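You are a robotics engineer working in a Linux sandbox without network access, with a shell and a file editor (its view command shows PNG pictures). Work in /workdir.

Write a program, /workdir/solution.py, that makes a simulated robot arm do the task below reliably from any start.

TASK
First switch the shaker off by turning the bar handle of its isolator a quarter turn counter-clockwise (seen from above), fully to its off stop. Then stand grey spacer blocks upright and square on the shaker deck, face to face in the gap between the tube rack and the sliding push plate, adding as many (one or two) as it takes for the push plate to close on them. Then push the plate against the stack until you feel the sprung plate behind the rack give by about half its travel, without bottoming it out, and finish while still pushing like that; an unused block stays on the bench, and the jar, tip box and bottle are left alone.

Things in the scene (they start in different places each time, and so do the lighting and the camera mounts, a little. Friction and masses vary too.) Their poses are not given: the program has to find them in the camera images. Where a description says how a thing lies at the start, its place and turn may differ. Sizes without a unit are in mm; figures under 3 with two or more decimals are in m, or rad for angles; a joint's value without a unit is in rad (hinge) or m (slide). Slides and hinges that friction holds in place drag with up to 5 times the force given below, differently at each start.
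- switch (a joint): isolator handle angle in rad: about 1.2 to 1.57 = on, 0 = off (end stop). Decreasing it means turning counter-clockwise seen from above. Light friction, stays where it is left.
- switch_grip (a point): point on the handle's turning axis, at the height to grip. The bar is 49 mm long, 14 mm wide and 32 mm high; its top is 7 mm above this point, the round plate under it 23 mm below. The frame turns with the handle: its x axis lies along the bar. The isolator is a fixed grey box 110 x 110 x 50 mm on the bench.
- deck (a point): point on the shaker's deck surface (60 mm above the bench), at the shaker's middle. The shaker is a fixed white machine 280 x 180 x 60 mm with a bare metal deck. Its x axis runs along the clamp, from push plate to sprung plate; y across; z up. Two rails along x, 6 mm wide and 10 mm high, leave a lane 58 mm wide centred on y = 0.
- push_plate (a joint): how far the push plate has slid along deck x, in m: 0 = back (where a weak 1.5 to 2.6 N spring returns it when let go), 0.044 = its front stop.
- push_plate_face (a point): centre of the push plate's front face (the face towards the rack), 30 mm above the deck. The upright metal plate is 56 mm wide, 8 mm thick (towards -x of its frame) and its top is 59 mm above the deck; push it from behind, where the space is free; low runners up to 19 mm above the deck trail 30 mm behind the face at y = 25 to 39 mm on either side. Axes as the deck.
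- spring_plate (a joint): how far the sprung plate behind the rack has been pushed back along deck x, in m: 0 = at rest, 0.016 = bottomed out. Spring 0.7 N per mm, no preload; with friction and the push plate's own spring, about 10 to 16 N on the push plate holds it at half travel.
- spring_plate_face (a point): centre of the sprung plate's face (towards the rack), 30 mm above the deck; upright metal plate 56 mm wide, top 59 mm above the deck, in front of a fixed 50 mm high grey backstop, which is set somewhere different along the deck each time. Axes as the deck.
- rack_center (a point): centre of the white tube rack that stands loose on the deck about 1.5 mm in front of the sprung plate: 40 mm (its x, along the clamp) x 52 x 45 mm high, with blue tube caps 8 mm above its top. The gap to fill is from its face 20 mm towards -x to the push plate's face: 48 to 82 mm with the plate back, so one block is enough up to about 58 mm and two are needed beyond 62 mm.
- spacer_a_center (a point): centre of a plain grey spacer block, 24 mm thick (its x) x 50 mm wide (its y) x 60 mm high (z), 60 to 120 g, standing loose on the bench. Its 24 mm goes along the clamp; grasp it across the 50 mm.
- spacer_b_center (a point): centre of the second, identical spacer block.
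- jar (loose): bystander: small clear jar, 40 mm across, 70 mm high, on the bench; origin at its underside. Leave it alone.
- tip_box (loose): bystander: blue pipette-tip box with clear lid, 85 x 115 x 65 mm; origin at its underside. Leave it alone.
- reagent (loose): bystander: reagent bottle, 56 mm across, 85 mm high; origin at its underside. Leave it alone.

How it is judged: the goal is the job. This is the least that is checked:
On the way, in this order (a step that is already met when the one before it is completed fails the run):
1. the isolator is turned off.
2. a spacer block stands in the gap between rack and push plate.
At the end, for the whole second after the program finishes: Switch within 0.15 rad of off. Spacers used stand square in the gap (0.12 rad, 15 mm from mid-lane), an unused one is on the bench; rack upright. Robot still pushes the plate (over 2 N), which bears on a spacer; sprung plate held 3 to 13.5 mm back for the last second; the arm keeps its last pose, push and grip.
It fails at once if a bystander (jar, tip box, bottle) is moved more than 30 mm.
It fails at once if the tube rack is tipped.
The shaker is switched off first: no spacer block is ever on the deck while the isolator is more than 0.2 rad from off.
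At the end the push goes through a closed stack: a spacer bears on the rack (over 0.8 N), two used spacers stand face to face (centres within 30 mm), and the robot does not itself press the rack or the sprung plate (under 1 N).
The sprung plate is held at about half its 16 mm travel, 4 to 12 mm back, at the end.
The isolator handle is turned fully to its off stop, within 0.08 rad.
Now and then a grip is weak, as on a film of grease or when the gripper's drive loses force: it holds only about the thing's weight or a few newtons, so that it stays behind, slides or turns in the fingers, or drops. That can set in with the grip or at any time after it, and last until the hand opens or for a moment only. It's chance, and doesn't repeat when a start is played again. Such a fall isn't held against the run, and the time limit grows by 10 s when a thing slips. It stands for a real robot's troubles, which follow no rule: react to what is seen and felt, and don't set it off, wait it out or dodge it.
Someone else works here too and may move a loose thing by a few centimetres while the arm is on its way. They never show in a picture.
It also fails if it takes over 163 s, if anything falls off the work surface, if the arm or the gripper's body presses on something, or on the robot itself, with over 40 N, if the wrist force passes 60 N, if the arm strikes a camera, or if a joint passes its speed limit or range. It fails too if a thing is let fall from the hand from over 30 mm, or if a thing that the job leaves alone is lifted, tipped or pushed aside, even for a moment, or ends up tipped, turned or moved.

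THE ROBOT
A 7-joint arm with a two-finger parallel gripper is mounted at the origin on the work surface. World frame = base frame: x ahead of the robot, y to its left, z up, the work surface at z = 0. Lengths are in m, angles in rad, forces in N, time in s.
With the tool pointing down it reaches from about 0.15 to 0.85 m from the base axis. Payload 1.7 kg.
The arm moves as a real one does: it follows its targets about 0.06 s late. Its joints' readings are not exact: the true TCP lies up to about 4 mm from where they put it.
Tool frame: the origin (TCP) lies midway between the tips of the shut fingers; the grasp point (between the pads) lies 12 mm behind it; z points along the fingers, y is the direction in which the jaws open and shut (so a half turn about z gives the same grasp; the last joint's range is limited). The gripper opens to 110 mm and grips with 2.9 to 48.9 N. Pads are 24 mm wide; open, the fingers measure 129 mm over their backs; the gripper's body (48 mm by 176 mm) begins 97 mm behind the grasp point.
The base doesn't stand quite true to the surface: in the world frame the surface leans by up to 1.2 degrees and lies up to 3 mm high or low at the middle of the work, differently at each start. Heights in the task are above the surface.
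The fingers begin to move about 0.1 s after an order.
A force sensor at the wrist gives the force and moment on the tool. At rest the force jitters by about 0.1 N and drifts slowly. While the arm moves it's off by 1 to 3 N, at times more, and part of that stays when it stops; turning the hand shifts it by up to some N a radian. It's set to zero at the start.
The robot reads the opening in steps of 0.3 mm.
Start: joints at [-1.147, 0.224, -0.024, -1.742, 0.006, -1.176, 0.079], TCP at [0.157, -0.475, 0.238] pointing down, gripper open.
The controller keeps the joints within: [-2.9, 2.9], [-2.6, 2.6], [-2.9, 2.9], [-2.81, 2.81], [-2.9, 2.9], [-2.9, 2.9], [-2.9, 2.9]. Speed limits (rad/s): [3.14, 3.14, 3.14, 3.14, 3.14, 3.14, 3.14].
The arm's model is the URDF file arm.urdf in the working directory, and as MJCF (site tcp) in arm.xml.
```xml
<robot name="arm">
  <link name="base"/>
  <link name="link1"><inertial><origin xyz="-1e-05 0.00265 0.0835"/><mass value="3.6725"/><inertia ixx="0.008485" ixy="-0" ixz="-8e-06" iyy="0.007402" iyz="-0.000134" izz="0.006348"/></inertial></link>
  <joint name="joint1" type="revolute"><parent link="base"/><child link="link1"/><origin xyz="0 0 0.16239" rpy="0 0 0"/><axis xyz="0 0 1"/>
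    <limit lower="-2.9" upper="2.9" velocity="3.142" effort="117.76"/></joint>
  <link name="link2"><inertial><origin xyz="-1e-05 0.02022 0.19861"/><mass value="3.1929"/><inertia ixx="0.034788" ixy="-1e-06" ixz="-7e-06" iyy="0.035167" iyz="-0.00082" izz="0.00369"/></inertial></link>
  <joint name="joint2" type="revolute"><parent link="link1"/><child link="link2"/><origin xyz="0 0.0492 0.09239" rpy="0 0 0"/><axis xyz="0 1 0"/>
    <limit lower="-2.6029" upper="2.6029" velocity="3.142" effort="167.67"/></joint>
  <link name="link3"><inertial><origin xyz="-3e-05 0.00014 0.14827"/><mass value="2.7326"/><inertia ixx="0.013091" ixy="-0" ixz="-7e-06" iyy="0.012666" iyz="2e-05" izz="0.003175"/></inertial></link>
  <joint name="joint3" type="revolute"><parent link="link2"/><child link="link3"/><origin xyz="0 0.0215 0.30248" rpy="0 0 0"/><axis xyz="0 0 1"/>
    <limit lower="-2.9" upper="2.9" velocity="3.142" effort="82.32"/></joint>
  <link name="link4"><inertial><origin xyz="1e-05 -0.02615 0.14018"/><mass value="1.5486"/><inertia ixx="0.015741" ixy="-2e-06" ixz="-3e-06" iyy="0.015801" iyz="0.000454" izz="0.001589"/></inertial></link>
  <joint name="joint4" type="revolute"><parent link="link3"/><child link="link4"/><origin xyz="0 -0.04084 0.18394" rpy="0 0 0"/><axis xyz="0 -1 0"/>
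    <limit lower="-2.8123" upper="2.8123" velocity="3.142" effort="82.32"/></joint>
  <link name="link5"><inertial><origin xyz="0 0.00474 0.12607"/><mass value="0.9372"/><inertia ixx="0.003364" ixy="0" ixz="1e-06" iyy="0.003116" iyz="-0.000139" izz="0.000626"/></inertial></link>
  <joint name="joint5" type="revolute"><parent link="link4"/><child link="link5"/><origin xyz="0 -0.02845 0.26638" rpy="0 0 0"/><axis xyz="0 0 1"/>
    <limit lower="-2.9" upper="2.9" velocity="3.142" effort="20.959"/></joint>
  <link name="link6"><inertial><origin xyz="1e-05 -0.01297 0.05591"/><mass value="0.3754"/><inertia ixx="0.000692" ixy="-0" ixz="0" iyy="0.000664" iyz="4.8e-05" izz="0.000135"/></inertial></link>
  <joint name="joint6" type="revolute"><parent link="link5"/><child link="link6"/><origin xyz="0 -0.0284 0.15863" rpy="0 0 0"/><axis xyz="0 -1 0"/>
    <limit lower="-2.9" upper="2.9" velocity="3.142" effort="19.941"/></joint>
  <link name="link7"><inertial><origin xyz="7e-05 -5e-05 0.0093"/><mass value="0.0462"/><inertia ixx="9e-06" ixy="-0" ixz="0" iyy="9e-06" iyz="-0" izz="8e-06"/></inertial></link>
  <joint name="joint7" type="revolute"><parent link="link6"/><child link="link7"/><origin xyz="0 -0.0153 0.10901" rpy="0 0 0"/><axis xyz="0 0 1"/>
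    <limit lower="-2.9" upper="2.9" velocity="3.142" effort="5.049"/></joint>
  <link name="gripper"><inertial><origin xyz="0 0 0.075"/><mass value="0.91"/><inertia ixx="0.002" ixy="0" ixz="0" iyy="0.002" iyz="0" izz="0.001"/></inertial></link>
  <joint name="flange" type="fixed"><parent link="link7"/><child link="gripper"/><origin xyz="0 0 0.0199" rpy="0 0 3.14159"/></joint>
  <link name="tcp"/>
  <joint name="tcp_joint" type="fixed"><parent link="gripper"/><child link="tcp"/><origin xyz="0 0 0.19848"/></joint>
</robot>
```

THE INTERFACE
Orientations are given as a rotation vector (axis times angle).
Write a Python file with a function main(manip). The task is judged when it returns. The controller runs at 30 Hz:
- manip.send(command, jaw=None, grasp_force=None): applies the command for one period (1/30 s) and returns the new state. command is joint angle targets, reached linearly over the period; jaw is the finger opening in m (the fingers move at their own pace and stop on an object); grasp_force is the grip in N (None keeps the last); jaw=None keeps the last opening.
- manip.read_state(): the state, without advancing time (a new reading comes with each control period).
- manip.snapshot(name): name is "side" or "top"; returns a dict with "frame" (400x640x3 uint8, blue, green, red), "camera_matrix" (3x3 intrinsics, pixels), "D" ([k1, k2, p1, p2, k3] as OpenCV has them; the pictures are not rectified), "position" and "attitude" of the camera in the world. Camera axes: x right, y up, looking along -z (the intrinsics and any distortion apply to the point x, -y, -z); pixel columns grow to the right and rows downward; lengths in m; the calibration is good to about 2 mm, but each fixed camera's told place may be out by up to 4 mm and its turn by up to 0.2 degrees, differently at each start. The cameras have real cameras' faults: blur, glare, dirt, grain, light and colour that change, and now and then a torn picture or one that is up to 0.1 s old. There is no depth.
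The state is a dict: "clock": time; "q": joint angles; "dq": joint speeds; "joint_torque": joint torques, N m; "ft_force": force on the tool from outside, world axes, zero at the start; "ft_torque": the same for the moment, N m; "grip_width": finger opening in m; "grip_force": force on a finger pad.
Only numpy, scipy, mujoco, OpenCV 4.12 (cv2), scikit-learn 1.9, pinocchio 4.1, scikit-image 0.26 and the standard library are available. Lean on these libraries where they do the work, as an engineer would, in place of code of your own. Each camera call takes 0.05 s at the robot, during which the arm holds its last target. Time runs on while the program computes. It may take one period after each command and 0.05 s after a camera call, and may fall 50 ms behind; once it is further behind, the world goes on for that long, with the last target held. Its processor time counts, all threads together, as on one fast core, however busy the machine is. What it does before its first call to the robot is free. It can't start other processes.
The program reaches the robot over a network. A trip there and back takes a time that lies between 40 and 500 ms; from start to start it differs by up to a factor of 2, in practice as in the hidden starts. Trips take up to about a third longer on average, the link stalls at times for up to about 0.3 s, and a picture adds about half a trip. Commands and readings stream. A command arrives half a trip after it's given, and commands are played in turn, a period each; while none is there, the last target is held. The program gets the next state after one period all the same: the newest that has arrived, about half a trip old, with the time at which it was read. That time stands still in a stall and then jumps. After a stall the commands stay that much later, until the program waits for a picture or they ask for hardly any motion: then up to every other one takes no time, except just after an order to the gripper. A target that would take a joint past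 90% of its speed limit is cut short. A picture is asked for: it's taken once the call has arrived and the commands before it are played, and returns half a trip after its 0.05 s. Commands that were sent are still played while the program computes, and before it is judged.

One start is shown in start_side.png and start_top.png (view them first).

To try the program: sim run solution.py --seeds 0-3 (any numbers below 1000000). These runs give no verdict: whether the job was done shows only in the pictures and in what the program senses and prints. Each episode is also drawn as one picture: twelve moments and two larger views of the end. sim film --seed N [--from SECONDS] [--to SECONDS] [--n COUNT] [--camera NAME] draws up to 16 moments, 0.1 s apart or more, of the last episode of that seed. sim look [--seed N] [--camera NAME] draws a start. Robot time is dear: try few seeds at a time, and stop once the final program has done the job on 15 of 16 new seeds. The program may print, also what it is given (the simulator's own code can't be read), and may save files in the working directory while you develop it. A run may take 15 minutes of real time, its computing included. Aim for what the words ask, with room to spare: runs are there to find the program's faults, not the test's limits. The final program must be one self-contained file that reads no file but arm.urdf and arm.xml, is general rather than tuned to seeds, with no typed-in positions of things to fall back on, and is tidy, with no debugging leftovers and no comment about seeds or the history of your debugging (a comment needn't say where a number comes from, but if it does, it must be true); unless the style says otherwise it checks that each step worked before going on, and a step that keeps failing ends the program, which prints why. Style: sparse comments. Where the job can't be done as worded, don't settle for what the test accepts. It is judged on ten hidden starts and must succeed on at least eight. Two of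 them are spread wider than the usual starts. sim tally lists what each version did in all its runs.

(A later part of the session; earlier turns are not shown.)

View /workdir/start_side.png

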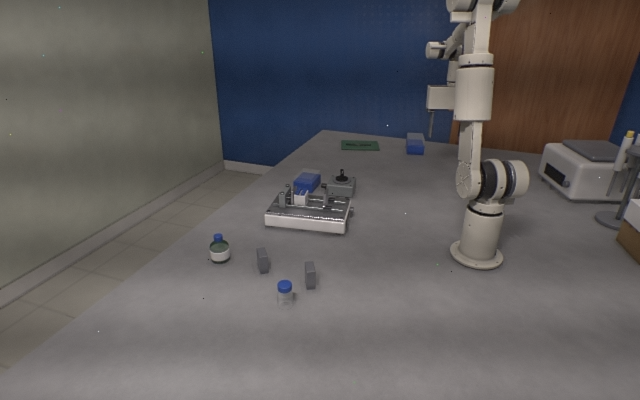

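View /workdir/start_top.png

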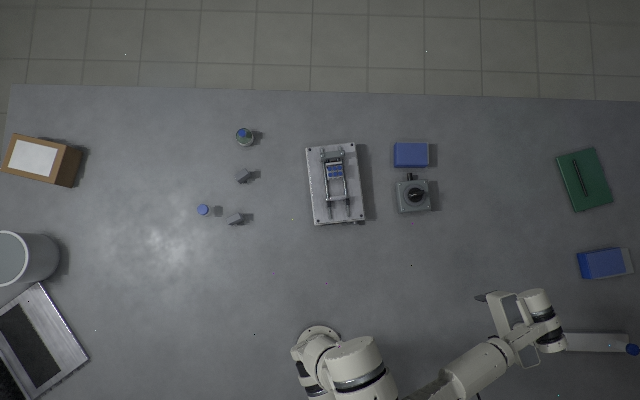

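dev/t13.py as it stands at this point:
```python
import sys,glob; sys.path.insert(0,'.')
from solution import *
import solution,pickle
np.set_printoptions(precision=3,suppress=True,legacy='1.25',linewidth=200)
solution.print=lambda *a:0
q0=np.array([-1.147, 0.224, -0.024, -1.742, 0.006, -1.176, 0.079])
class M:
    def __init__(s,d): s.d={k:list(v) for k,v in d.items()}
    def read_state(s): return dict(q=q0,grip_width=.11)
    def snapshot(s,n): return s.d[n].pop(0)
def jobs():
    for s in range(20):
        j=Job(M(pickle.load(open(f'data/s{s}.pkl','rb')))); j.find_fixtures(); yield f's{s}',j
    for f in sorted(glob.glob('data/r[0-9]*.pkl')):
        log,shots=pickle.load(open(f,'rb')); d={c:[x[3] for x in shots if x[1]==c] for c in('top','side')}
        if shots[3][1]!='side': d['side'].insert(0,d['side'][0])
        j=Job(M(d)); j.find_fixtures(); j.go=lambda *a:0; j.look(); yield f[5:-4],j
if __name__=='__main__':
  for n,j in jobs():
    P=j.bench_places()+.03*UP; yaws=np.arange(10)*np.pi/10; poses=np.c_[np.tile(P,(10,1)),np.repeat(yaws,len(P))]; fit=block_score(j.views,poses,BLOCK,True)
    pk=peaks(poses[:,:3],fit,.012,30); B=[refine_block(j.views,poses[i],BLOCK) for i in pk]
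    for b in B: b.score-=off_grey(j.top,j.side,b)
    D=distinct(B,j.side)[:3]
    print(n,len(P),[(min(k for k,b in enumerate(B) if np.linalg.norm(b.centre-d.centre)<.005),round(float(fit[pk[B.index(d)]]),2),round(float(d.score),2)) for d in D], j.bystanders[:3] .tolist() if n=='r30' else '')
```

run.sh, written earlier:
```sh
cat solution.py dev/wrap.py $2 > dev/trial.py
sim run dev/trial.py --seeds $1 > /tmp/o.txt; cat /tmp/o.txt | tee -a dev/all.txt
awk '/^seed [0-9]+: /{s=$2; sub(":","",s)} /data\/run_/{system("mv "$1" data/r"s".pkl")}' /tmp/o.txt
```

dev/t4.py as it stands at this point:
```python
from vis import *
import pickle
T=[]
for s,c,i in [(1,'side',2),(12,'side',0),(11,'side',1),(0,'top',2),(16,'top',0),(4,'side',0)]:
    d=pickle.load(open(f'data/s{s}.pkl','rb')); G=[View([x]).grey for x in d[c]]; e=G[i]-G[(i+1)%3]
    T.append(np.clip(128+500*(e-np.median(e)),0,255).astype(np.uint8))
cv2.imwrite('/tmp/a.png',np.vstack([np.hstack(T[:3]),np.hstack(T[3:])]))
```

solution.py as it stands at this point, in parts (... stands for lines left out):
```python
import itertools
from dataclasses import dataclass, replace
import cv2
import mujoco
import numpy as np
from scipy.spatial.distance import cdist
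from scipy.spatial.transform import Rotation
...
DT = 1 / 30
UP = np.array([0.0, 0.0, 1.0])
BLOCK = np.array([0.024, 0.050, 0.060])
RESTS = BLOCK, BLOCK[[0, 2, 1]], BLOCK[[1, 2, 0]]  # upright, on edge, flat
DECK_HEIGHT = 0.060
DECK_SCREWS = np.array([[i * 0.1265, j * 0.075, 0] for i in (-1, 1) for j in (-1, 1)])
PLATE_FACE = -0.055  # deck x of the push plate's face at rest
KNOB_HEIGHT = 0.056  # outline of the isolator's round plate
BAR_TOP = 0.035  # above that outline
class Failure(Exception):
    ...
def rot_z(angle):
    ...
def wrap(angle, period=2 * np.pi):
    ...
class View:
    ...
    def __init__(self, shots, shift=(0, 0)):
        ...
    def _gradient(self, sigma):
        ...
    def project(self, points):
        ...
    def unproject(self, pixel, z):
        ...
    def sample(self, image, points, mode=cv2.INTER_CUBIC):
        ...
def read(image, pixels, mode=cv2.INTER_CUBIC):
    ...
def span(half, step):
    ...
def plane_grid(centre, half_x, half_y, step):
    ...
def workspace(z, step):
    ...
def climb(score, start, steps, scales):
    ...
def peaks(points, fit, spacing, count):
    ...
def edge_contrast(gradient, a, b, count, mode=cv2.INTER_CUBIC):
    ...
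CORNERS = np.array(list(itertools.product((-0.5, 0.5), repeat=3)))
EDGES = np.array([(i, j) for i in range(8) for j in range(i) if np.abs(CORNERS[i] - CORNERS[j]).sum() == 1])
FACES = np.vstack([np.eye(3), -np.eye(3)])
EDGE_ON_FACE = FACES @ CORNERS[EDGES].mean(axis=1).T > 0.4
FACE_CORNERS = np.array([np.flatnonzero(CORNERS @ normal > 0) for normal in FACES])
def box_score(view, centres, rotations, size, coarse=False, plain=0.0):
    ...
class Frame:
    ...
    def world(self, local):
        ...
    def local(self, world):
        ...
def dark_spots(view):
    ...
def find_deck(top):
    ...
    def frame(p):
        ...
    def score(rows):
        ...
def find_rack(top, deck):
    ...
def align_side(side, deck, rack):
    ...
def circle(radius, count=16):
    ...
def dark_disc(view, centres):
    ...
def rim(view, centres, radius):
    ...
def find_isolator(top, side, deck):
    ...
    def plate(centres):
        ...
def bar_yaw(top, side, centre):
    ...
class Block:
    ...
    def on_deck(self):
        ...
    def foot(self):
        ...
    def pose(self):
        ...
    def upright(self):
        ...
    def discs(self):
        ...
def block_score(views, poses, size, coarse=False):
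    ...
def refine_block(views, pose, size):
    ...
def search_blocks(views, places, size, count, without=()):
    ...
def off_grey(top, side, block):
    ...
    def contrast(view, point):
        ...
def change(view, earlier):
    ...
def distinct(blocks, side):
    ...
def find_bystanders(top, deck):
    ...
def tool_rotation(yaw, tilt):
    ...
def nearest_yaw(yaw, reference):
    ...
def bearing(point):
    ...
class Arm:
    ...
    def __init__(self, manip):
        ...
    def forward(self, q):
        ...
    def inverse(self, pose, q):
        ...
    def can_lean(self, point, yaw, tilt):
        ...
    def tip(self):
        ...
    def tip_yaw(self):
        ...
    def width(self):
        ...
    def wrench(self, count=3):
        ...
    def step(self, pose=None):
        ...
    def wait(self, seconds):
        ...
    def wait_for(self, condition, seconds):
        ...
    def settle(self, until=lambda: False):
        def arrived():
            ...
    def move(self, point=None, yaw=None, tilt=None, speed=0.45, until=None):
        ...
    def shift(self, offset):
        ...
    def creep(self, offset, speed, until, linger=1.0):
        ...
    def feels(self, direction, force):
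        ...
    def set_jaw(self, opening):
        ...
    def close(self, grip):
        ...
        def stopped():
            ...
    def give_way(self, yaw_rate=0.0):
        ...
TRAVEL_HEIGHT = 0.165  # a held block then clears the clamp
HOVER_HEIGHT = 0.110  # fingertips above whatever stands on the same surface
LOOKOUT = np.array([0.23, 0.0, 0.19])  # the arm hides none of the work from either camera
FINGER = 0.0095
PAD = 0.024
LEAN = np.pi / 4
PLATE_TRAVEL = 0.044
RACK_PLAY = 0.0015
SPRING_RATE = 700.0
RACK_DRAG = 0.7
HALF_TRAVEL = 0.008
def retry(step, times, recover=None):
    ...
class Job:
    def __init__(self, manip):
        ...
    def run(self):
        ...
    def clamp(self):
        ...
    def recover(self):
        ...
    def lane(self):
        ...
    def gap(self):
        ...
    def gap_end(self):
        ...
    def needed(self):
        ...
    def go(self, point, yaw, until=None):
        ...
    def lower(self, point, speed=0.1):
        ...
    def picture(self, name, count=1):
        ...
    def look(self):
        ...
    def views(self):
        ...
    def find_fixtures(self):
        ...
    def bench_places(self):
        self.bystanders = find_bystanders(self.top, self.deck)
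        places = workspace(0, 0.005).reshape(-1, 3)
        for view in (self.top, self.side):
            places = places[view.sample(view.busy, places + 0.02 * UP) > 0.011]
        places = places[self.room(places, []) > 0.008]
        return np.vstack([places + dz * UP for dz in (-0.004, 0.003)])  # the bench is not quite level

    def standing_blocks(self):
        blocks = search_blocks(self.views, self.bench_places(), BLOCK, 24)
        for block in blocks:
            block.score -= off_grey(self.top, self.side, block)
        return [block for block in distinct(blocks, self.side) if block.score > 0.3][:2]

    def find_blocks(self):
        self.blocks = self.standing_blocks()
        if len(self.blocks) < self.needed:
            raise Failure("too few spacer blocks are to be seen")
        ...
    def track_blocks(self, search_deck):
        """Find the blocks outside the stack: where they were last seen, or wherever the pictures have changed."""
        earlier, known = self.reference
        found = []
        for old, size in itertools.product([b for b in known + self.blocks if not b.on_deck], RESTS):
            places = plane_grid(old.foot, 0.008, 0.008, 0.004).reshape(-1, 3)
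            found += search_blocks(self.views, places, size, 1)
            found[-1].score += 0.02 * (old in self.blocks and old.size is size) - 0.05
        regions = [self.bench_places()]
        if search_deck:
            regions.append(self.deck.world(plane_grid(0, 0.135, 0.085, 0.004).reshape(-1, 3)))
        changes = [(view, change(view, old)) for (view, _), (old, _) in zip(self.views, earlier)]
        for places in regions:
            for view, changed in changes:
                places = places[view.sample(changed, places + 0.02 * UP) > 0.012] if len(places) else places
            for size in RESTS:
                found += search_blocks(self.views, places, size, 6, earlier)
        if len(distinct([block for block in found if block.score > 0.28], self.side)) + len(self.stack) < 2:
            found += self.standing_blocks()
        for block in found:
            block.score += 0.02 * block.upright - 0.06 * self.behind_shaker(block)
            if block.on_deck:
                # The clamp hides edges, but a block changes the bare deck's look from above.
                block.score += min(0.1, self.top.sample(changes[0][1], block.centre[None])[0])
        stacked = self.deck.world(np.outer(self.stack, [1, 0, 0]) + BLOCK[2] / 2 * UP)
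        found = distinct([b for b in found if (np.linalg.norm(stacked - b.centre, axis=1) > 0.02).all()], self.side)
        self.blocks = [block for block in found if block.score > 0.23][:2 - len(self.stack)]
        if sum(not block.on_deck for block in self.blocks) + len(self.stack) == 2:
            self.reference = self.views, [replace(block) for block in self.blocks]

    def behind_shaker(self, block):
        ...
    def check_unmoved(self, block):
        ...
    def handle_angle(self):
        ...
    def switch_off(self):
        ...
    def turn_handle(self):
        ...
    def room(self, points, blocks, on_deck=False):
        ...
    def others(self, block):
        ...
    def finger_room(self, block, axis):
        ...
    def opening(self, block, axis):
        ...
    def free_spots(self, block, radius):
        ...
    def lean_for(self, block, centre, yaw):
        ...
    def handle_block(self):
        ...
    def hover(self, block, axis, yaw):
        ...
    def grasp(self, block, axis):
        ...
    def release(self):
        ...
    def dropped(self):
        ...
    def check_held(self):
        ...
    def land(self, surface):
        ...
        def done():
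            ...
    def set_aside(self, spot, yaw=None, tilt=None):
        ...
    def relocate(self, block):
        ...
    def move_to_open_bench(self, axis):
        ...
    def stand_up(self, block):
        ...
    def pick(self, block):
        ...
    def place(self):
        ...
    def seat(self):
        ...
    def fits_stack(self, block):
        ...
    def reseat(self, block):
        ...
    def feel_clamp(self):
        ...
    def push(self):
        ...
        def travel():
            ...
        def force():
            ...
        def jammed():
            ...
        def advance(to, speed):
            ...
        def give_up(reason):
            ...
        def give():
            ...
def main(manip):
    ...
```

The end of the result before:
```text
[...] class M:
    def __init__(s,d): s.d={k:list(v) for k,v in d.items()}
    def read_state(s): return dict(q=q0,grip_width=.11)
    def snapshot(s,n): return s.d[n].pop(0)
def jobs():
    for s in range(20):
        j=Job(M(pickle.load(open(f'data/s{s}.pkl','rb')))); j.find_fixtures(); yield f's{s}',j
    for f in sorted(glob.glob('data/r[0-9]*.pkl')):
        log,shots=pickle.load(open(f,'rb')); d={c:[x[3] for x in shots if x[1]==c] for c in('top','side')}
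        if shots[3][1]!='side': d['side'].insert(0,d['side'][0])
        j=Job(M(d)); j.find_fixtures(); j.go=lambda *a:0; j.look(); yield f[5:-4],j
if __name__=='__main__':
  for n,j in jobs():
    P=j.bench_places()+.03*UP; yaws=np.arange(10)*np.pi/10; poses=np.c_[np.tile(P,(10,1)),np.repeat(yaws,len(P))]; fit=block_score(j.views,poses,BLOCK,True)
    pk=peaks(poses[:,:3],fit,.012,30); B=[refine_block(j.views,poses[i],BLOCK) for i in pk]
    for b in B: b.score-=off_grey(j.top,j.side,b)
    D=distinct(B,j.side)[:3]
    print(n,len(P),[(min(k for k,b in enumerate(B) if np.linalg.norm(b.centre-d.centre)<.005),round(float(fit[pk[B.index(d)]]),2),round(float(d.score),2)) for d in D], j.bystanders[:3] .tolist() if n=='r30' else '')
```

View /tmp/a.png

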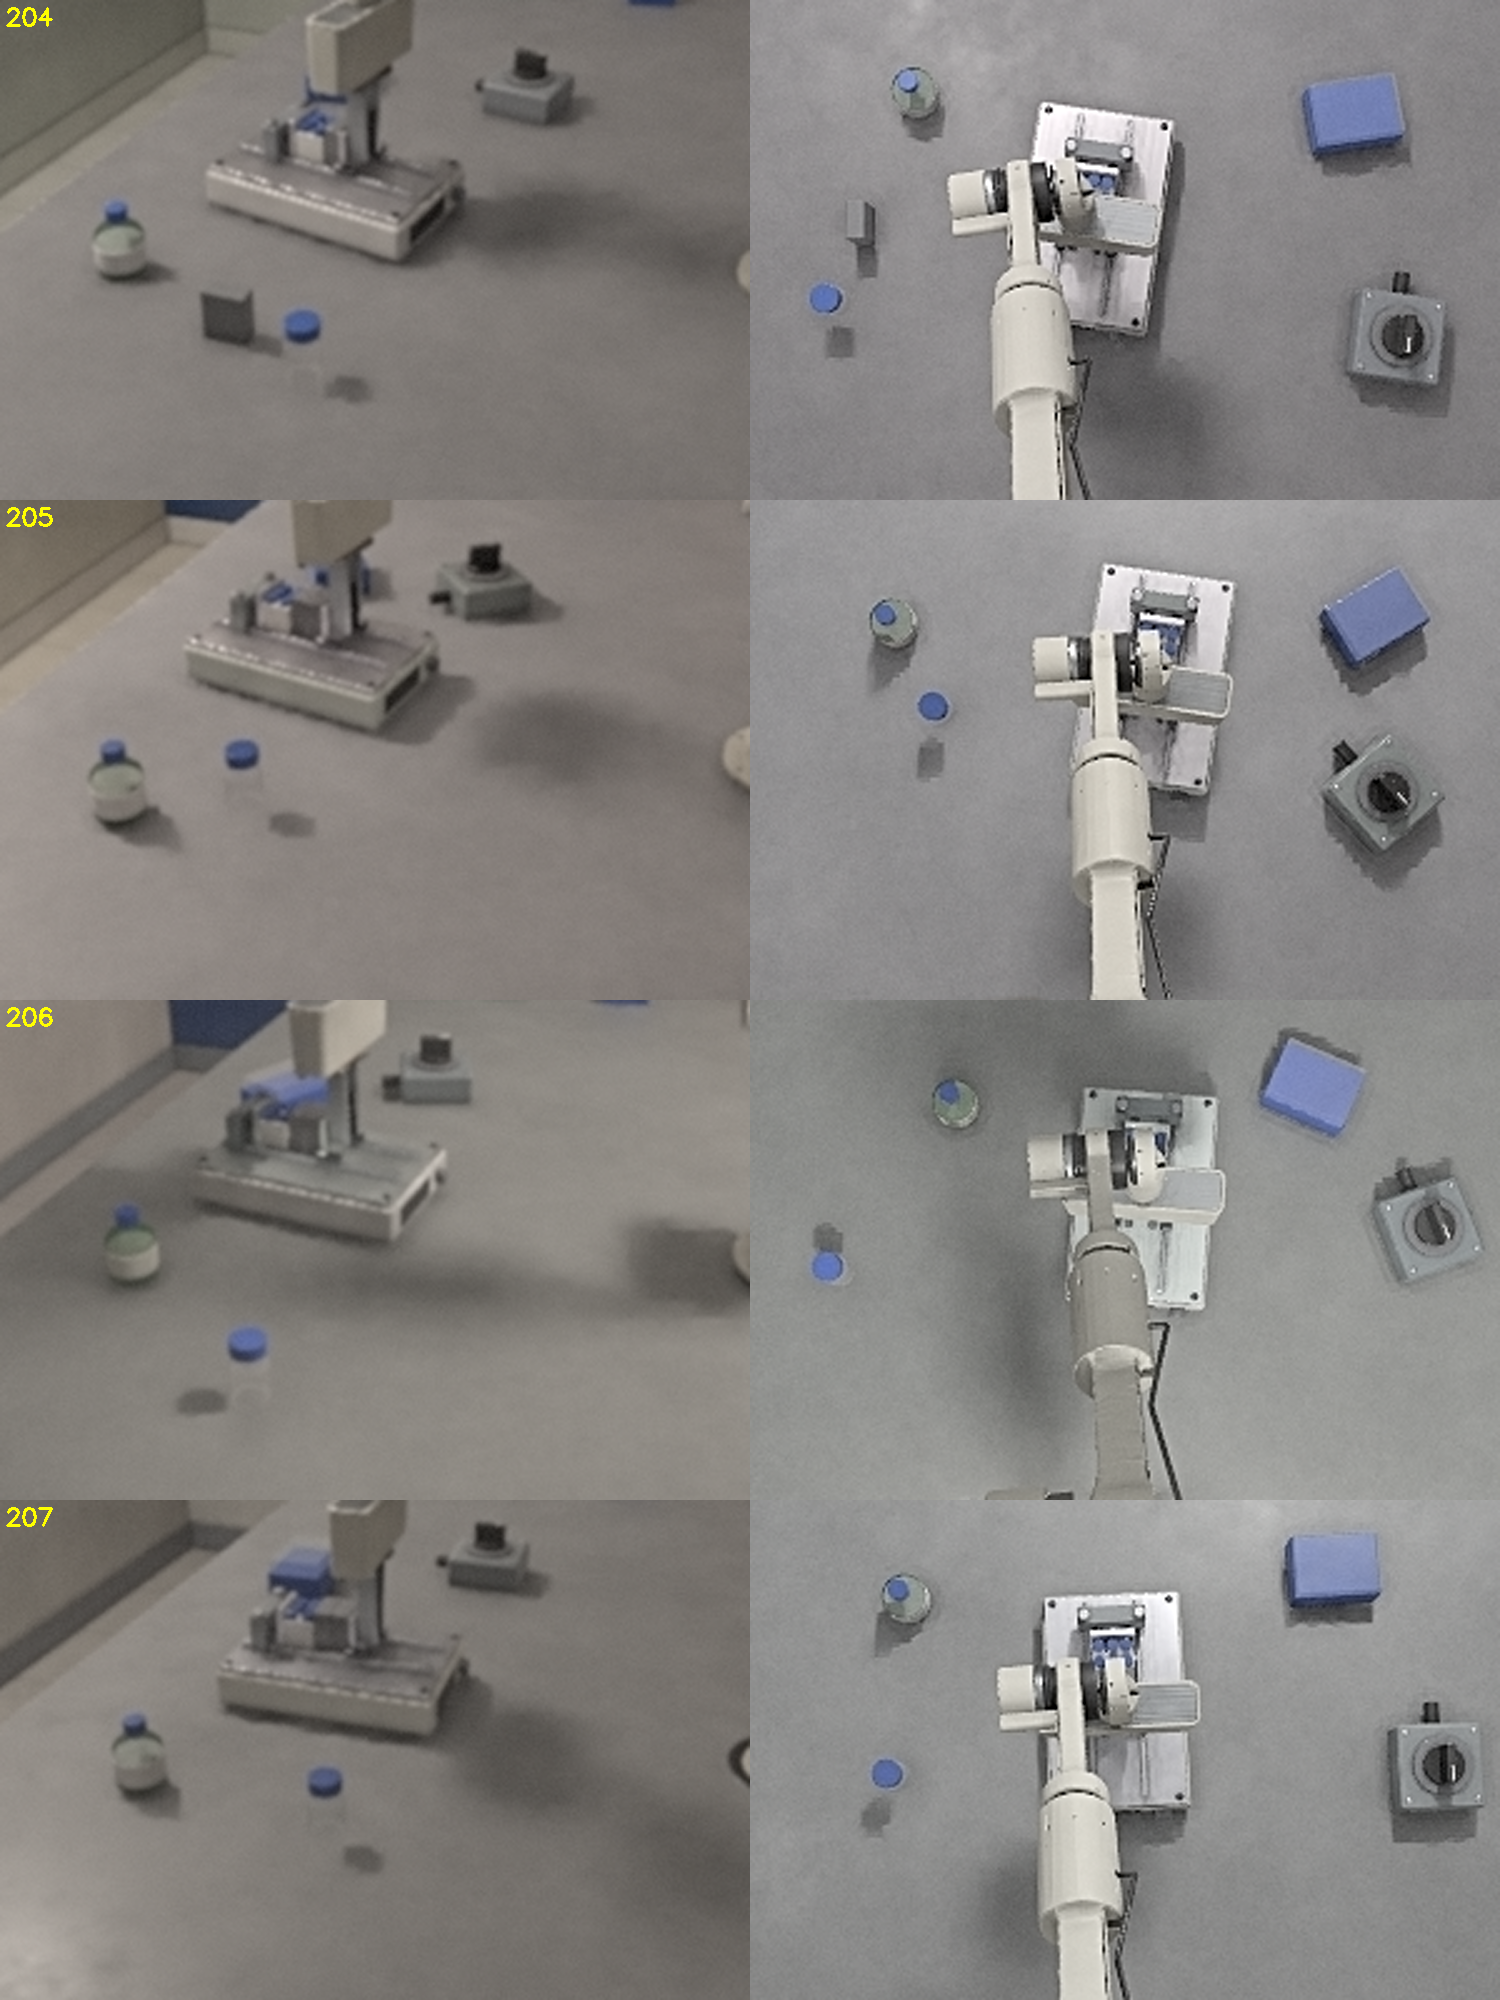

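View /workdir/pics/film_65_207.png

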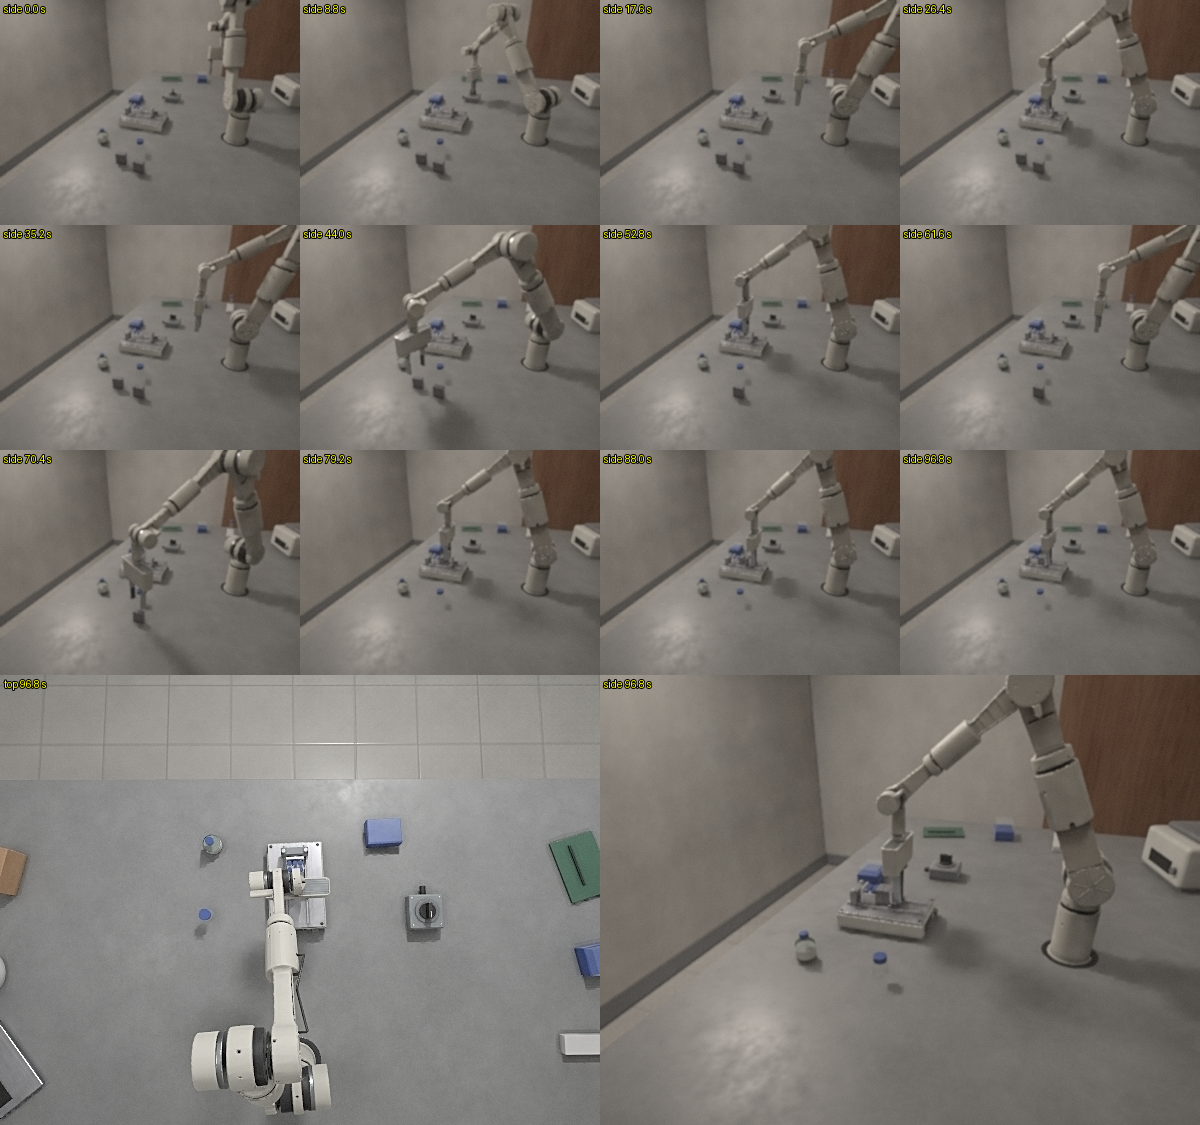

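```bash
cd /workdir && cat dev/capture.py; cat > dev/c2.py <<'E'
def run(self):
    self.find_fixtures()
    for i in range(3): self.look()
Job.run=run
E
bash dev/run.sh 207 dev/c2.py; cat > dev/t15.py <<'E'
import sys; sys.path.insert(0,'.'); sys.path.insert(0,'dev')
from t13 import *
log,shots=pickle.load(open('data/r207.pkl','rb')); d={c:[x[3] for x in shots if x[1]==c] for c in('top','side')}
j=Job(M(d)); j.find_fixtures(); j.go=lambda *a:0
print(j.side.shift)
for k in range(3):
    j.look()
    P=j.bench_places()+.03*UP; yaws=np.arange(10)*np.pi/10; poses=np.c_[np.tile(P,(10,1)),np.repeat(yaws,len(P))]; fit=block_score(j.views,poses,BLOCK,True)
    pk=peaks(poses[:,:3],fit,.012,80); B=[refine_block(j.views,poses[i],BLOCK) for i in pk]
    print(len(P))
    for b in distinct(B,j.side)[:5]: print(B.index(b),round(fit[pk[B.index(b)]],2),b.pose,round(b.score,2),round(off_grey(j.top,j.side,b),2),[round(block_score([(v,1)],b.pose[None],BLOCK)[0],2) for v in(j.top,j.side)])
ims=[]
for v in (j.top,j.side):
    im=np.exp(v.grey).clip(0,255).astype(np.uint8); c=v.project(np.array([.45,.28,.03])).astype(int); x0,y0=c[0]-70,c[1]-60
    im=cv2.cvtColor(cv2.resize(im[y0:y0+120,x0:x0+140],None,fx=5,fy=5,interpolation=cv2.INTER_CUBIC),cv2.COLOR_GRAY2BGR)
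    for b in distinct(B,j.side)[:3]:
        for p in v.project(b.centre+(CORNERS*BLOCK)@rot_z(b.yaw).T): cv2.circle(im,tuple(((p-[x0,y0]+.5)*5).astype(int).tolist()),2,(0,0,255),-1)
    ims.append(im)
cv2.imwrite('/tmp/a.png',np.hstack(ims))
E
python dev/t15.py
```

View /tmp/a.png

```text
import pickle, time, os, numpy as np
def main(manip):
    out={'side':[], 'top':[]}
    for i in range(3):
        for c in ('top','side'):
            out[c].append(manip.snapshot(c))
    n='data/cap_%d_%d.pkl'%(time.time()*1000,os.getpid())
    pickle.dump(out,open(n,'wb')); print(n)
seed 207: ran (13.07 s, 0.79 s of it while the program computed)
  peaks (forces smoothed over 0.04 s; joint_speed as a share of its limit): {'wrist_N': 1.03, 'joint_speed': 0.51}
  printed:
    0.0 gap 77.4 mm: 2 block(s)
    data/run_1799221172_17473.pkl
seed 207 drawn, picture: /workdir/pics/film_66_207.png
1 run
[-2.  -0.2]
7440
0 0.28 [0.513 0.402 0.029 1.721] 0.39 0.0 [0.4, 0.38]
2 0.22 [0.411 0.43  0.033 1.466] 0.3 0.0 [0.35, 0.26]
22 0.15 [0.512 0.115 0.04  1.548] 0.25 0.03 [0.29, 0.23]
9 0.17 [0.638 0.121 0.036 1.586] 0.24 0.0 [0.27, 0.22]
66 0.12 [0.533 0.115 0.04  1.593] 0.23 0.02 [0.27, 0.2]
7272
1 0.23 [0.513 0.403 0.029 1.698] 0.38 0.0 [0.4, 0.37]
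2 0.21 [0.412 0.43  0.031 1.466] 0.3 0.0 [0.36, 0.25]
5 0.19 [0.636 0.12  0.036 1.586] 0.29 0.0 [0.26, 0.31]
55 0.12 [ 0.342 -0.012  0.026  1.81 ] 0.21 0.06 [0.24, 0.19]
45 0.13 [0.526 0.115 0.039 1.638] 0.21 0.01 [0.28, 0.16]
7290
0 0.31 [0.513 0.403 0.029 1.69 ] 0.41 0.0 [0.38, 0.42]
2 0.22 [0.41  0.43  0.031 1.503] 0.3 0.0 [0.41, 0.23]
9 0.17 [0.609 0.119 0.037 1.616] 0.25 0.0 [0.31, 0.21]
47 0.13 [0.629 0.12  0.036 1.571] 0.22 0.0 [0.31, 0.16]
6 0.17 [0.385 0.07  0.019 1.773] 0.21 0.04 [0.16, 0.25]
```

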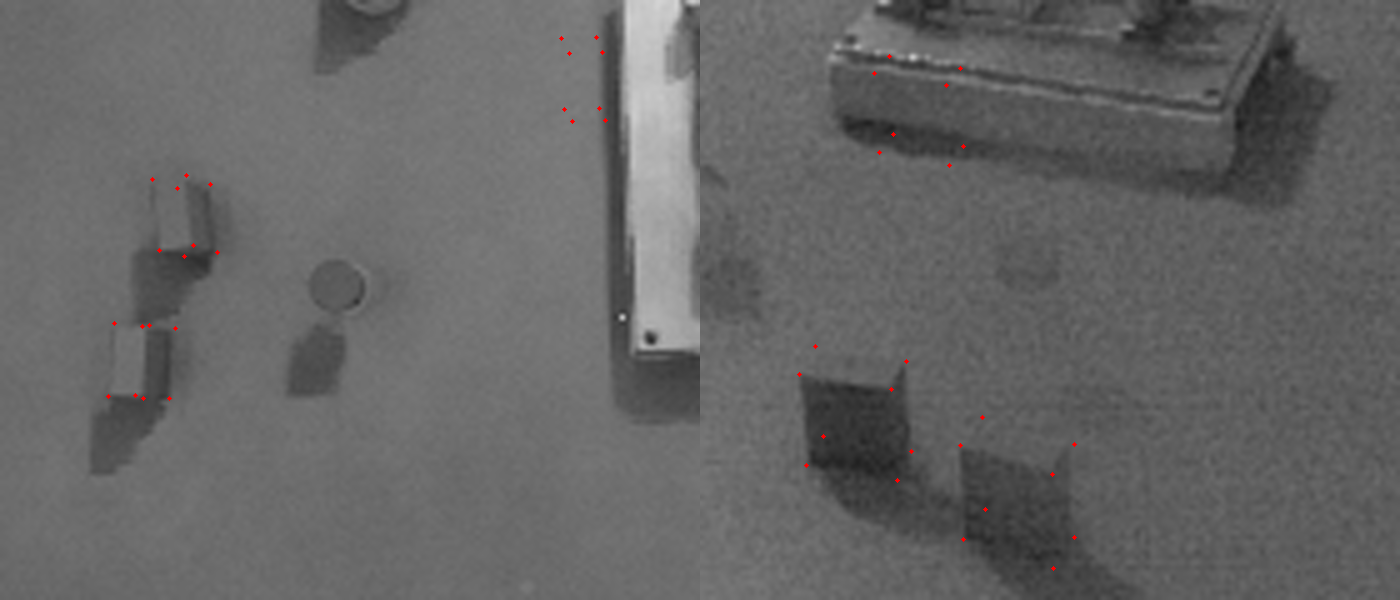

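```bash
cd /workdir && cat > dev/t16.py <<'E'
import sys; sys.path.insert(0,'.'); sys.path.insert(0,'dev')
from t13 import *
for n,j in jobs():
    B=search_blocks(j.views,j.bench_places(),BLOCK,24)
    for b in B: b.score-=off_grey(j.top,j.side,b)
    D=distinct(B,j.side)[:5]
    print(n,[(round(float(d.score),2),int(1000*j.room(d.centre,[])[0]),int(1000*d.centre[2])) for d in D])
E
python dev/t16.py
```

```text
s0 [(0.47, 91, 33), (0.39, 75, 36), (0.24, 65, 23), (0.22, 104, 34), (0.21, 64, 32)]
s1 [(0.44, 46, 32), (0.38, 68, 31), (0.23, 9, 32), (0.22, 14, 20), (0.22, 10, 26)]
s2 [(0.47, 149, 36), (0.45, 87, 32), (0.17, 188, 26), (0.17, 22, 33), (0.16, 22, 37)]
s3 [(0.51, 235, 26), (0.5, 259, 27), (0.19, 15, 21), (0.17, 14, 35), (0.16, 34, 25)]
s4 [(0.54, 186, 31), (0.52, 79, 28), (0.25, 105, 26), (0.21, 104, 31), (0.21, 181, 23)]
s5 [(0.44, 71, 34), (0.42, 103, 34), (0.21, 9, 17), (0.2, 87, 30), (0.19, 63, 30)]
s6 [(0.46, 92, 28), (0.43, 154, 31), (0.26, 10, 33), (0.25, 11, 23), (0.22, 62, 24)]
s7 [(0.52, 75, 31), (0.51, 124, 31), (0.24, 9, 23), (0.24, 21, 22), (0.24, 145, 34)]
s8 [(0.45, 86, 25), (0.43, 89, 26), (0.24, 13, 21), (0.21, 71, 28), (0.21, 12, 30)]
s9 [(0.43, 131, 30), (0.41, 70, 28), (0.2, 74, 19), (0.2, 113, 29), (0.19, 29, 28)]
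s10 [(0.47, 98, 34), (0.38, 83, 33), (0.21, 11, 31), (0.19, 124, 34), (0.18, 13, 35)]
s11 [(0.47, 235, 27), (0.43, 88, 27), (0.27, 68, 31), (0.24, 49, 36), (0.21, 12, 27)]
s12 [(0.53, 117, 24), (0.52, 102, 25), (0.29, 144, 27), (0.26, 19, 36), (0.26, 10, 32)]
s13 [(0.52, 123, 30), (0.42, 47, 35), (0.22, 16, 34), (0.2, 62, 24), (0.2, 96, 24)]
s14 [(0.47, 149, 26), (0.42, 167, 29), (0.25, 12, 36), (0.21, 11, 27), (0.2, 41, 28)]
s15 [(0.43, 45, 27), (0.42, 108, 29), (0.23, 110, 30), (0.21, 19, 21), (0.2, 15, 39)]
s16 [(0.47, 158, 24), (0.44, 83, 28), (0.23, 114, 37), (0.21, 14, 33), (0.2, 13, 33)]
s17 [(0.5, 97, 34), (0.48, 71, 30), (0.31, 73, 34), (0.23, 35, 28), (0.19, 12, 28)]
s18 [(0.41, 169, 27), (0.41, 62, 31), (0.22, 26, 34), (0.21, 40, 34), (0.17, 71, 30)]
s19 [(0.48, 55, 26), (0.43, 75, 29), (0.28, 7, 20), (0.22, 59, 30), (0.22, 20, 40)]
r0 [(0.46, 91, 34), (0.38, 74, 35), (0.23, 85, 37), (0.22, 104, 34), (0.21, 54, 38)]
r1 [(0.43, 46, 31), (0.38, 68, 30), (0.28, 13, 25), (0.24, 22, 36), (0.23, 23, 33)]
r10 [(0.46, 99, 33), (0.38, 83, 33), (0.27, 49, 20), (0.23, 50, 41), (0.23, 89, 22)]
r12 [(0.53, 117, 23), (0.5, 103, 24), (0.32, 10, 39), (0.28, 11, 32), (0.26, 99, 32)]
r14 [(0.47, 149, 24), (0.43, 166, 30), (0.21, 11, 27), (0.21, 11, 27), (0.2, 9, 25)]
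r17 [(0.51, 98, 35), (0.46, 71, 28), (0.3, 73, 34), (0.23, 65, 30), (0.18, 72, 21)]
r2 [(0.47, 149, 35), (0.42, 85, 31), (0.31, 20, 40), (0.3, 35, 39), (0.3, 37, 37)]
r20 [(0.47, 140, 25), (0.45, 98, 25), (0.24, 122, 31), (0.24, 103, 25), (0.24, 86, 22)]
r207 [(0.39, 106, 29), (0.3, 131, 32), (0.24, 26, 35), (0.22, 26, 39), (0.19, 121, 29)]
r21 [(0.42, 222, 27), (0.39, 82, 30), (0.22, 6, 31), (0.21, 80, 25), (0.2, 63, 30)]
r22 [(0.46, 259, 28), (0.37, 97, 28), (0.27, 15, 29), (0.24, 93, 29), (0.23, 38, 32)]
r23 [(0.5, 205, 21), (0.46, 183, 25), (0.27, 221, 23), (0.24, 196, 33), (0.22, 260, 40)]
r24 [(0.42, 133, 34), (0.36, 118, 31), (0.23, 91, 27), (0.21, 51, 30), (0.19, 17, 22)]
r25 [(0.49, 194, 26), (0.41, 56, 23), (0.32, 232, 25), (0.29, 211, 30), (0.22, 10, 30)]
r26 [(0.5, 165, 29), (0.45, 154, 31), (0.24, 11, 30), (0.23, 21, 31), (0.22, 6, 27)]
r27 [(0.51, 132, 29), (0.49, 101, 32), (0.28, 17, 26), (0.19, 38, 21), (0.17, 160, 37)]
r28 [(0.52, 157, 29), (0.51, 303, 29), (0.24, 353, 33), (0.24, 37, 37), (0.23, 21, 24)]
r29 [(0.47, 89, 22), (0.38, 119, 27), (0.22, 81, 17), (0.19, 30, 32), (0.19, 119, 35)]
r3 [(0.51, 236, 26), (0.49, 259, 28), (0.19, 13, 27), (0.19, 55, 39), (0.18, 11, 33)]
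r30 [(0.47, 125, 25), (0.45, 89, 22), (0.28, 132, 26), (0.27, 18, 34), (0.23, 11, 26)]
r6 [(0.44, 90, 27), (0.41, 154, 30), (0.25, 13, 30), (0.21, 78, 34), (0.21, 11, 26)]
r8 [(0.45, 90, 27), (0.42, 87, 26), (0.22, 24, 33), (0.21, 11, 26), (0.2, 19, 30)]
r9 [(0.44, 131, 32), (0.42, 70, 29), (0.22, 13, 25), (0.21, 112, 29), (0.19, 74, 20)]
```

```bash
cd /workdir && grep "DBG closed" dev/all.txt | awk '{printf "%.1f %.1f give %.1f sl %.1f\n",$4*1000,($5-$4)*1000,$6*1000,$7}'; grep "DBG drag" dev/all.txt | tail -25; grep "DBG still" dev/all.txt | tail -30
```

```text
29.3 -1.2 give 5.6 sl 2.1
27.3 0.1 give 4.5 sl 2.5
36.9 -0.5 give 5.1 sl 3.1
35.7 -1.5 give 5.5 sl 3.0
21.3 -0.8 give 5.3 sl 2.3
31.3 -1.9 give 5.9 sl 2.2
32.9 -1.1 give 5.4 sl 2.2
26.1 -1.3 give 5.5 sl 2.6
23.7 -1.3 give 5.6 sl 2.5
24.9 -3.5 give 7.3 sl 2.5
18.1 -2.0 give 6.2 sl 2.3
24.1 -1.1 give 5.5 sl 2.3
19.7 0.2 give 4.4 sl 2.7
26.5 -1.9 give 6.1 sl 2.1
28.9 -0.6 give 4.9 sl 2.3
32.9 -1.0 give 5.3 sl 3.0
15.3 0.3 give 4.2 sl 2.4
27.3 0.5 give 3.9 sl 2.9
29.3 0.8 give 3.7 sl 2.7
    9.7 DBG drag 0.12240859373965889 0.4767331777326809 -0.04282709679722618 0.013936
    10.3 DBG drag 0.1959556455016588 0.6112051980212646 -0.005437894102765295 0.013936
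    10.8 DBG drag 0.21519270217696942 0.5913458238059291 -0.03121477054832056 0.013936
    10.9 DBG drag 0.1260636340220551 0.37648341387258333 -0.016925336008838165 0.014204000000000001
    11.5 DBG drag 0.19786800748844657 0.5759254840773507 -0.039635673430829854 0.013936
    11.2 DBG drag 0.12745998655697224 0.39556591149992565 -0.02516079352383338 0.013936
    10.8 DBG drag 0.19692923131581974 0.5537626307237483 -0.03742470381276597 0.013936
    11.0 DBG drag 0.12314232032669077 0.4353845988595723 -0.02727542953475126 0.013936
    11.1 DBG drag 0.2556073034314495 0.5153239878393995 -0.07603789913071246 0.015008
    10.2 DBG drag 0.2277390472385408 0.5420005218937047 -0.0031129430883756193 0.013936
    11.5 DBG drag 0.19831904582981674 0.4544444289116459 -0.03645574142806485 0.013936
    11.1 DBG drag 0.12667784612893987 0.41756985974881805 -0.02601129178169881 0.013936
    10.9 DBG drag 0.2544781274943592 0.511132349811404 -0.07982840698952431 0.015276000000000001
    10.5 DBG drag 0.1704560830746543 0.5357260872223828 -0.01151133049422537 0.013936
    11.6 DBG drag 0.13513526803457296 0.5682110692831267 -0.0013354351651422292 0.013936
    11.1 DBG drag 0.2635098909164078 0.6274338328925407 -0.01597566286674601 0.013936
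    11.0 DBG drag 0.14311311579064512 0.4556633753919437 -0.0036185373232959783 0.013936
    10.7 DBG drag 0.2592966142971248 0.6491361713702906 -0.014951891678560258 0.013936
    11.6 DBG drag 0.2515434799506293 0.5018887565268165 -0.005031532314550002 0.014204000000000001
    10.2 DBG drag 0.17993956770666486 0.5447957804013669 -0.02425078280723536 0.014204000000000001
    11.4 DBG drag 0.10888502552845668 0.4873391199575849 0.014531615942695808 0.013936
    9.8 DBG drag 0.17396487724804638 0.5152419198124268 -0.018928248801910463 0.013936
    11.2 DBG drag 0.07658888654133979 0.5031619669454589 -0.006835764603208894 0.013936
    11.7 DBG drag 0.08013281528336293 0.47964718100602616 -0.008282883685978959 0.013936
    10.4 DBG drag 0.18082709970902364 0.5878196984022487 -0.009432465483986796 0.013936
    47.6 DBG still 0.0010000000000000009 0.33610433 0.36940524 [0.21127059] 0.0089131715
    79.2 DBG still 0.0014142135623730963 0.49484426 0.46612403 [0.1522477] 0.013066821
    110.8 DBG still 0.0015811388300842086 0.50089926 0.42749706 [0.16395716] 0.0102635715
    142.4 DBG still 0.0010000000000000009 0.5009292 0.43219814 [0.1368333] 0.010896092
    27.1 DBG still 0.0005000000000000004 0.5466447 0.5470218 [0.20236538] 0.008280468
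    44.3 DBG still 0.0020615528128088323 0.41416633 0.4580359 [0.17752576] 0.005640276
    70.0 DBG still 0.001581138830084191 0.46735469 0.48049358 [0.18663262] 0.0044910135
    92.0 DBG still 0.0007071067811865482 0.477802 0.52570045 [0.22613183] 0.0036301883
    28.1 DBG still 0.0018027756377319963 0.47188747 0.4189978 [0.1596018] 0.021169625
    54.7 DBG still 0.0020615528128088453 0.38032717 0.33317232 [0.22222617, 0.20319462] 0.016702138
    26.1 DBG still 0.0007071067811865482 0.57864577 0.5704129 [0.19362733] 0.009013779
    50.8 DBG still 0.0029154759474226528 0.42096102 0.3599757 [0.17528155, 0.17309281] 0.0020044926
    27.1 DBG still 0.0028284271247461927 0.51012397 0.42045566 [0.42950773, 0.41929272] 0.023244258
    35.1 DBG still 0.0005000000000000004 0.5909596 0.5475001 [0.20772272] 0.020391598
    61.5 DBG still 0.00180277563773195 0.5393513 0.5028881 [0.28325617, 0.22189167] 0.027211351
    26.4 DBG still 0.0007071067811865482 0.47447708 0.3938257 [0.19284588, 0.19661698] 0.0028296257
    51.1 DBG still 0.0020000000000000018 0.39951888 0.3641526 [0.26697168, 0.16840923] 0.006286337
    28.3 DBG still 0.0007071067811865089 0.6023619 0.59841424 [0.2629975] 0.012287992
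    25.4 DBG still 0.001581138830084244 0.6056329 0.5124461 [] 0.009820997
    50.2 DBG still 0.0005000000000000004 0.50669765 0.5182591 [0.16818449] 0.0026912582
    27.5 DBG still 0.003500000000000003 0.4938504 0.04491378 [0.4966388, 0.48865953] 0.025199596
    34.9 DBG still 0.0010000000000000009 0.511056 0.50391835 [0.256245, 0.26751974] 0.016350798
    61.4 DBG still 0.0020000000000000018 0.5145681 0.48774648 [0.24630374] 0.0040483195
    24.7 DBG still 0.0005000000000000004 0.53197 0.5361397 [0.31066513, 0.26743507] 0.0049109426
    49.6 DBG still 0.0007071067811865874 0.5766523 0.53050727 [0.23857029] 0.004026016
    27.1 DBG still 0.0 0.5540502 0.55711067 [0.1950452] 0.0076407352
    27.8 DBG still 0.0007071067811865482 0.5093862 0.49867898 [0.15539446] 0.0027337642
    25.1 DBG still 0.0007071067811865089 0.501575 0.45459044 [0.22304791, 0.14851886] 0.0031747941
    52.0 DBG still 0.0025000000000000577 0.2192258 0.19196324 [0.16396537, 0.15315387] 0.0010943632
    61.7 DBG still 0.0021213203435596836 0.23239943 0.2039575 [0.14545189, 0.15751164] 0.0014700413
```

```bash
cd /workdir && python - <<'E'
s=open('solution.py').read()
s=s.replace("""            block.score -= off_grey(self.top, self.side, block)
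        return [block for block in distinct(blocks, self.side) if block.score > 0.3][:2]

    def find_blocks(self):
        self.blocks = self.standing_blocks()
        if len(self.blocks) < self.needed:
""","""            borrows_edges = self.room(block.centre, [])[0] < 0.04
            block.score -= off_grey(self.top, self.side, block) + 0.05 * borrows_edges
        return [block for block in distinct(blocks, self.side) if block.score > least][:2]

    def find_blocks(self):
        faint = self.standing_blocks(0.23)
        self.blocks = [block for i, block in enumerate(faint) if i < self.needed or block.score > 0.3]
        if len(self.blocks) < self.needed:
""")
s=s.replace("def standing_blocks(self):","def standing_blocks(self, least):").replace("found += self.standing_blocks()","found += self.standing_blocks(0.3)")
open('solution.py','w').write(s)
E
cat > dev/t17.py <<'E'
import sys; sys.path.insert(0,'.'); sys.path.insert(0,'dev')
from t13 import *
for n,j in jobs():
    j.find_blocks(); print(n,j.needed,[round(float(b.score),2) for b in j.blocks],end=' | ')
E
python dev/t17.py; echo; sim run solution.py --seeds 300-303
```

```text
s0 2 [0.47, 0.39] | s1 2 [0.44, 0.38] | s2 2 [0.47, 0.45] | s3 1 [0.51, 0.5] | s4 2 [0.54, 0.52] | s5 1 [0.44, 0.42] | s6 2 [0.46, 0.43] | s7 1 [0.52, 0.51] | s8 2 [0.45, 0.43] | s9 2 [0.43, 0.41] | s10 2 [0.47, 0.38] | s11 1 [0.47, 0.43] | s12 1 [0.53, 0.52] | s13 1 [0.52, 0.42] | s14 2 [0.47, 0.42] | s15 2 [0.43, 0.42] | s16 2 [0.47, 0.44] | s17 1 [0.5, 0.48] | s18 2 [0.41, 0.41] | s19 1 [0.48, 0.43] | r0 2 [0.46, 0.38] | r1 2 [0.43, 0.38] | r10 2 [0.46, 0.38] | r12 1 [0.53, 0.5] | r14 2 [0.47, 0.43] | r17 1 [0.51, 0.46] | r2 2 [0.47, 0.42] | r20 2 [0.47, 0.45] | r207 2 [0.39, 0.3] | r21 2 [0.42, 0.39] | r22 2 [0.46, 0.37] | r23 2 [0.5, 0.46] | r24 2 [0.42, 0.36] | r25 1 [0.49, 0.41] | r26 2 [0.5, 0.45] | r27 2 [0.51, 0.49] | r28 1 [0.52, 0.51] | r29 1 [0.47, 0.38] | r3 1 [0.51, 0.49] | r30 2 [0.47, 0.45] | r6 2 [0.44, 0.41] |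 r8 2 [0.45, 0.42] | r9 2 [0.44, 0.42] | 
seed 300: ran (91.98 s, 3.16 s of it while the program computed)
  peaks (forces smoothed over 0.04 s; joint_speed as a share of its limit): {'wrist_N': 18.3, 'joint_speed': 0.63}; upsets: ['spacer_a was moved 15 mm at 51.4 s']
  printed:
    gap 73.0 mm: 2 block(s)
    isolator at its stop, seen -0.04 rad from off
    Trying again: something has been moved
    holding 8.6 N: the sprung plate is back 7.8 mm by travel, 7.6 mm by force
seed 301: ran (86.97 s, 2.5 s of it while the program computed)
  peaks (forces smoothed over 0.04 s; joint_speed as a share of its limit): {'wrist_N': 18.78, 'joint_speed': 0.63}; upsets: ['spacer_a was moved 23 mm at 27.9 s']
  printed:
    gap 78.6 mm: 2 block(s)
    isolator at its stop, seen 0.01 rad from off
    holding 9.2 N: the sprung plate is back 7.8 mm by travel, 8.3 mm by force
seed 302: ran (62.99 s, 3.28 s of it while the program computed)
  peaks (forces smoothed over 0.04 s; joint_speed as a share of its limit): {'wrist_N': 22.78, 'joint_speed': 0.63}; upsets: ['spacer_a was moved 35 mm at 16.9 s']
  printed:
    gap 53.8 mm: 1 block(s)
    isolator at its stop, seen -0.08 rad from off
    holding 9.3 N: the sprung plate is back 7.8 mm by travel, 8.0 mm by force
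seed 303: ran (94.57 s, 2.37 s of it while the program computed)
  peaks (forces smoothed over 0.04 s; joint_speed as a share of its limit): {'wrist_N': 19.9, 'joint_speed': 0.63}
  printed:
    gap 75.4 mm: 2 block(s)
    isolator at its stop, seen -0.13 rad from off
    Trying again: something has been moved
    holding 9.4 N: the sprung plate is back 7.8 mm by travel, 8.3 mm by force
seed 300 drawn, picture: /workdir/pics/film_70_300.png
seed 301 drawn, picture: /workdir/pics/film_70_301.png
seed 302 drawn, picture: /workdir/pics/film_70_302.png
seed 303 drawn, picture: /workdir/pics/film_70_303.png
4 run
```

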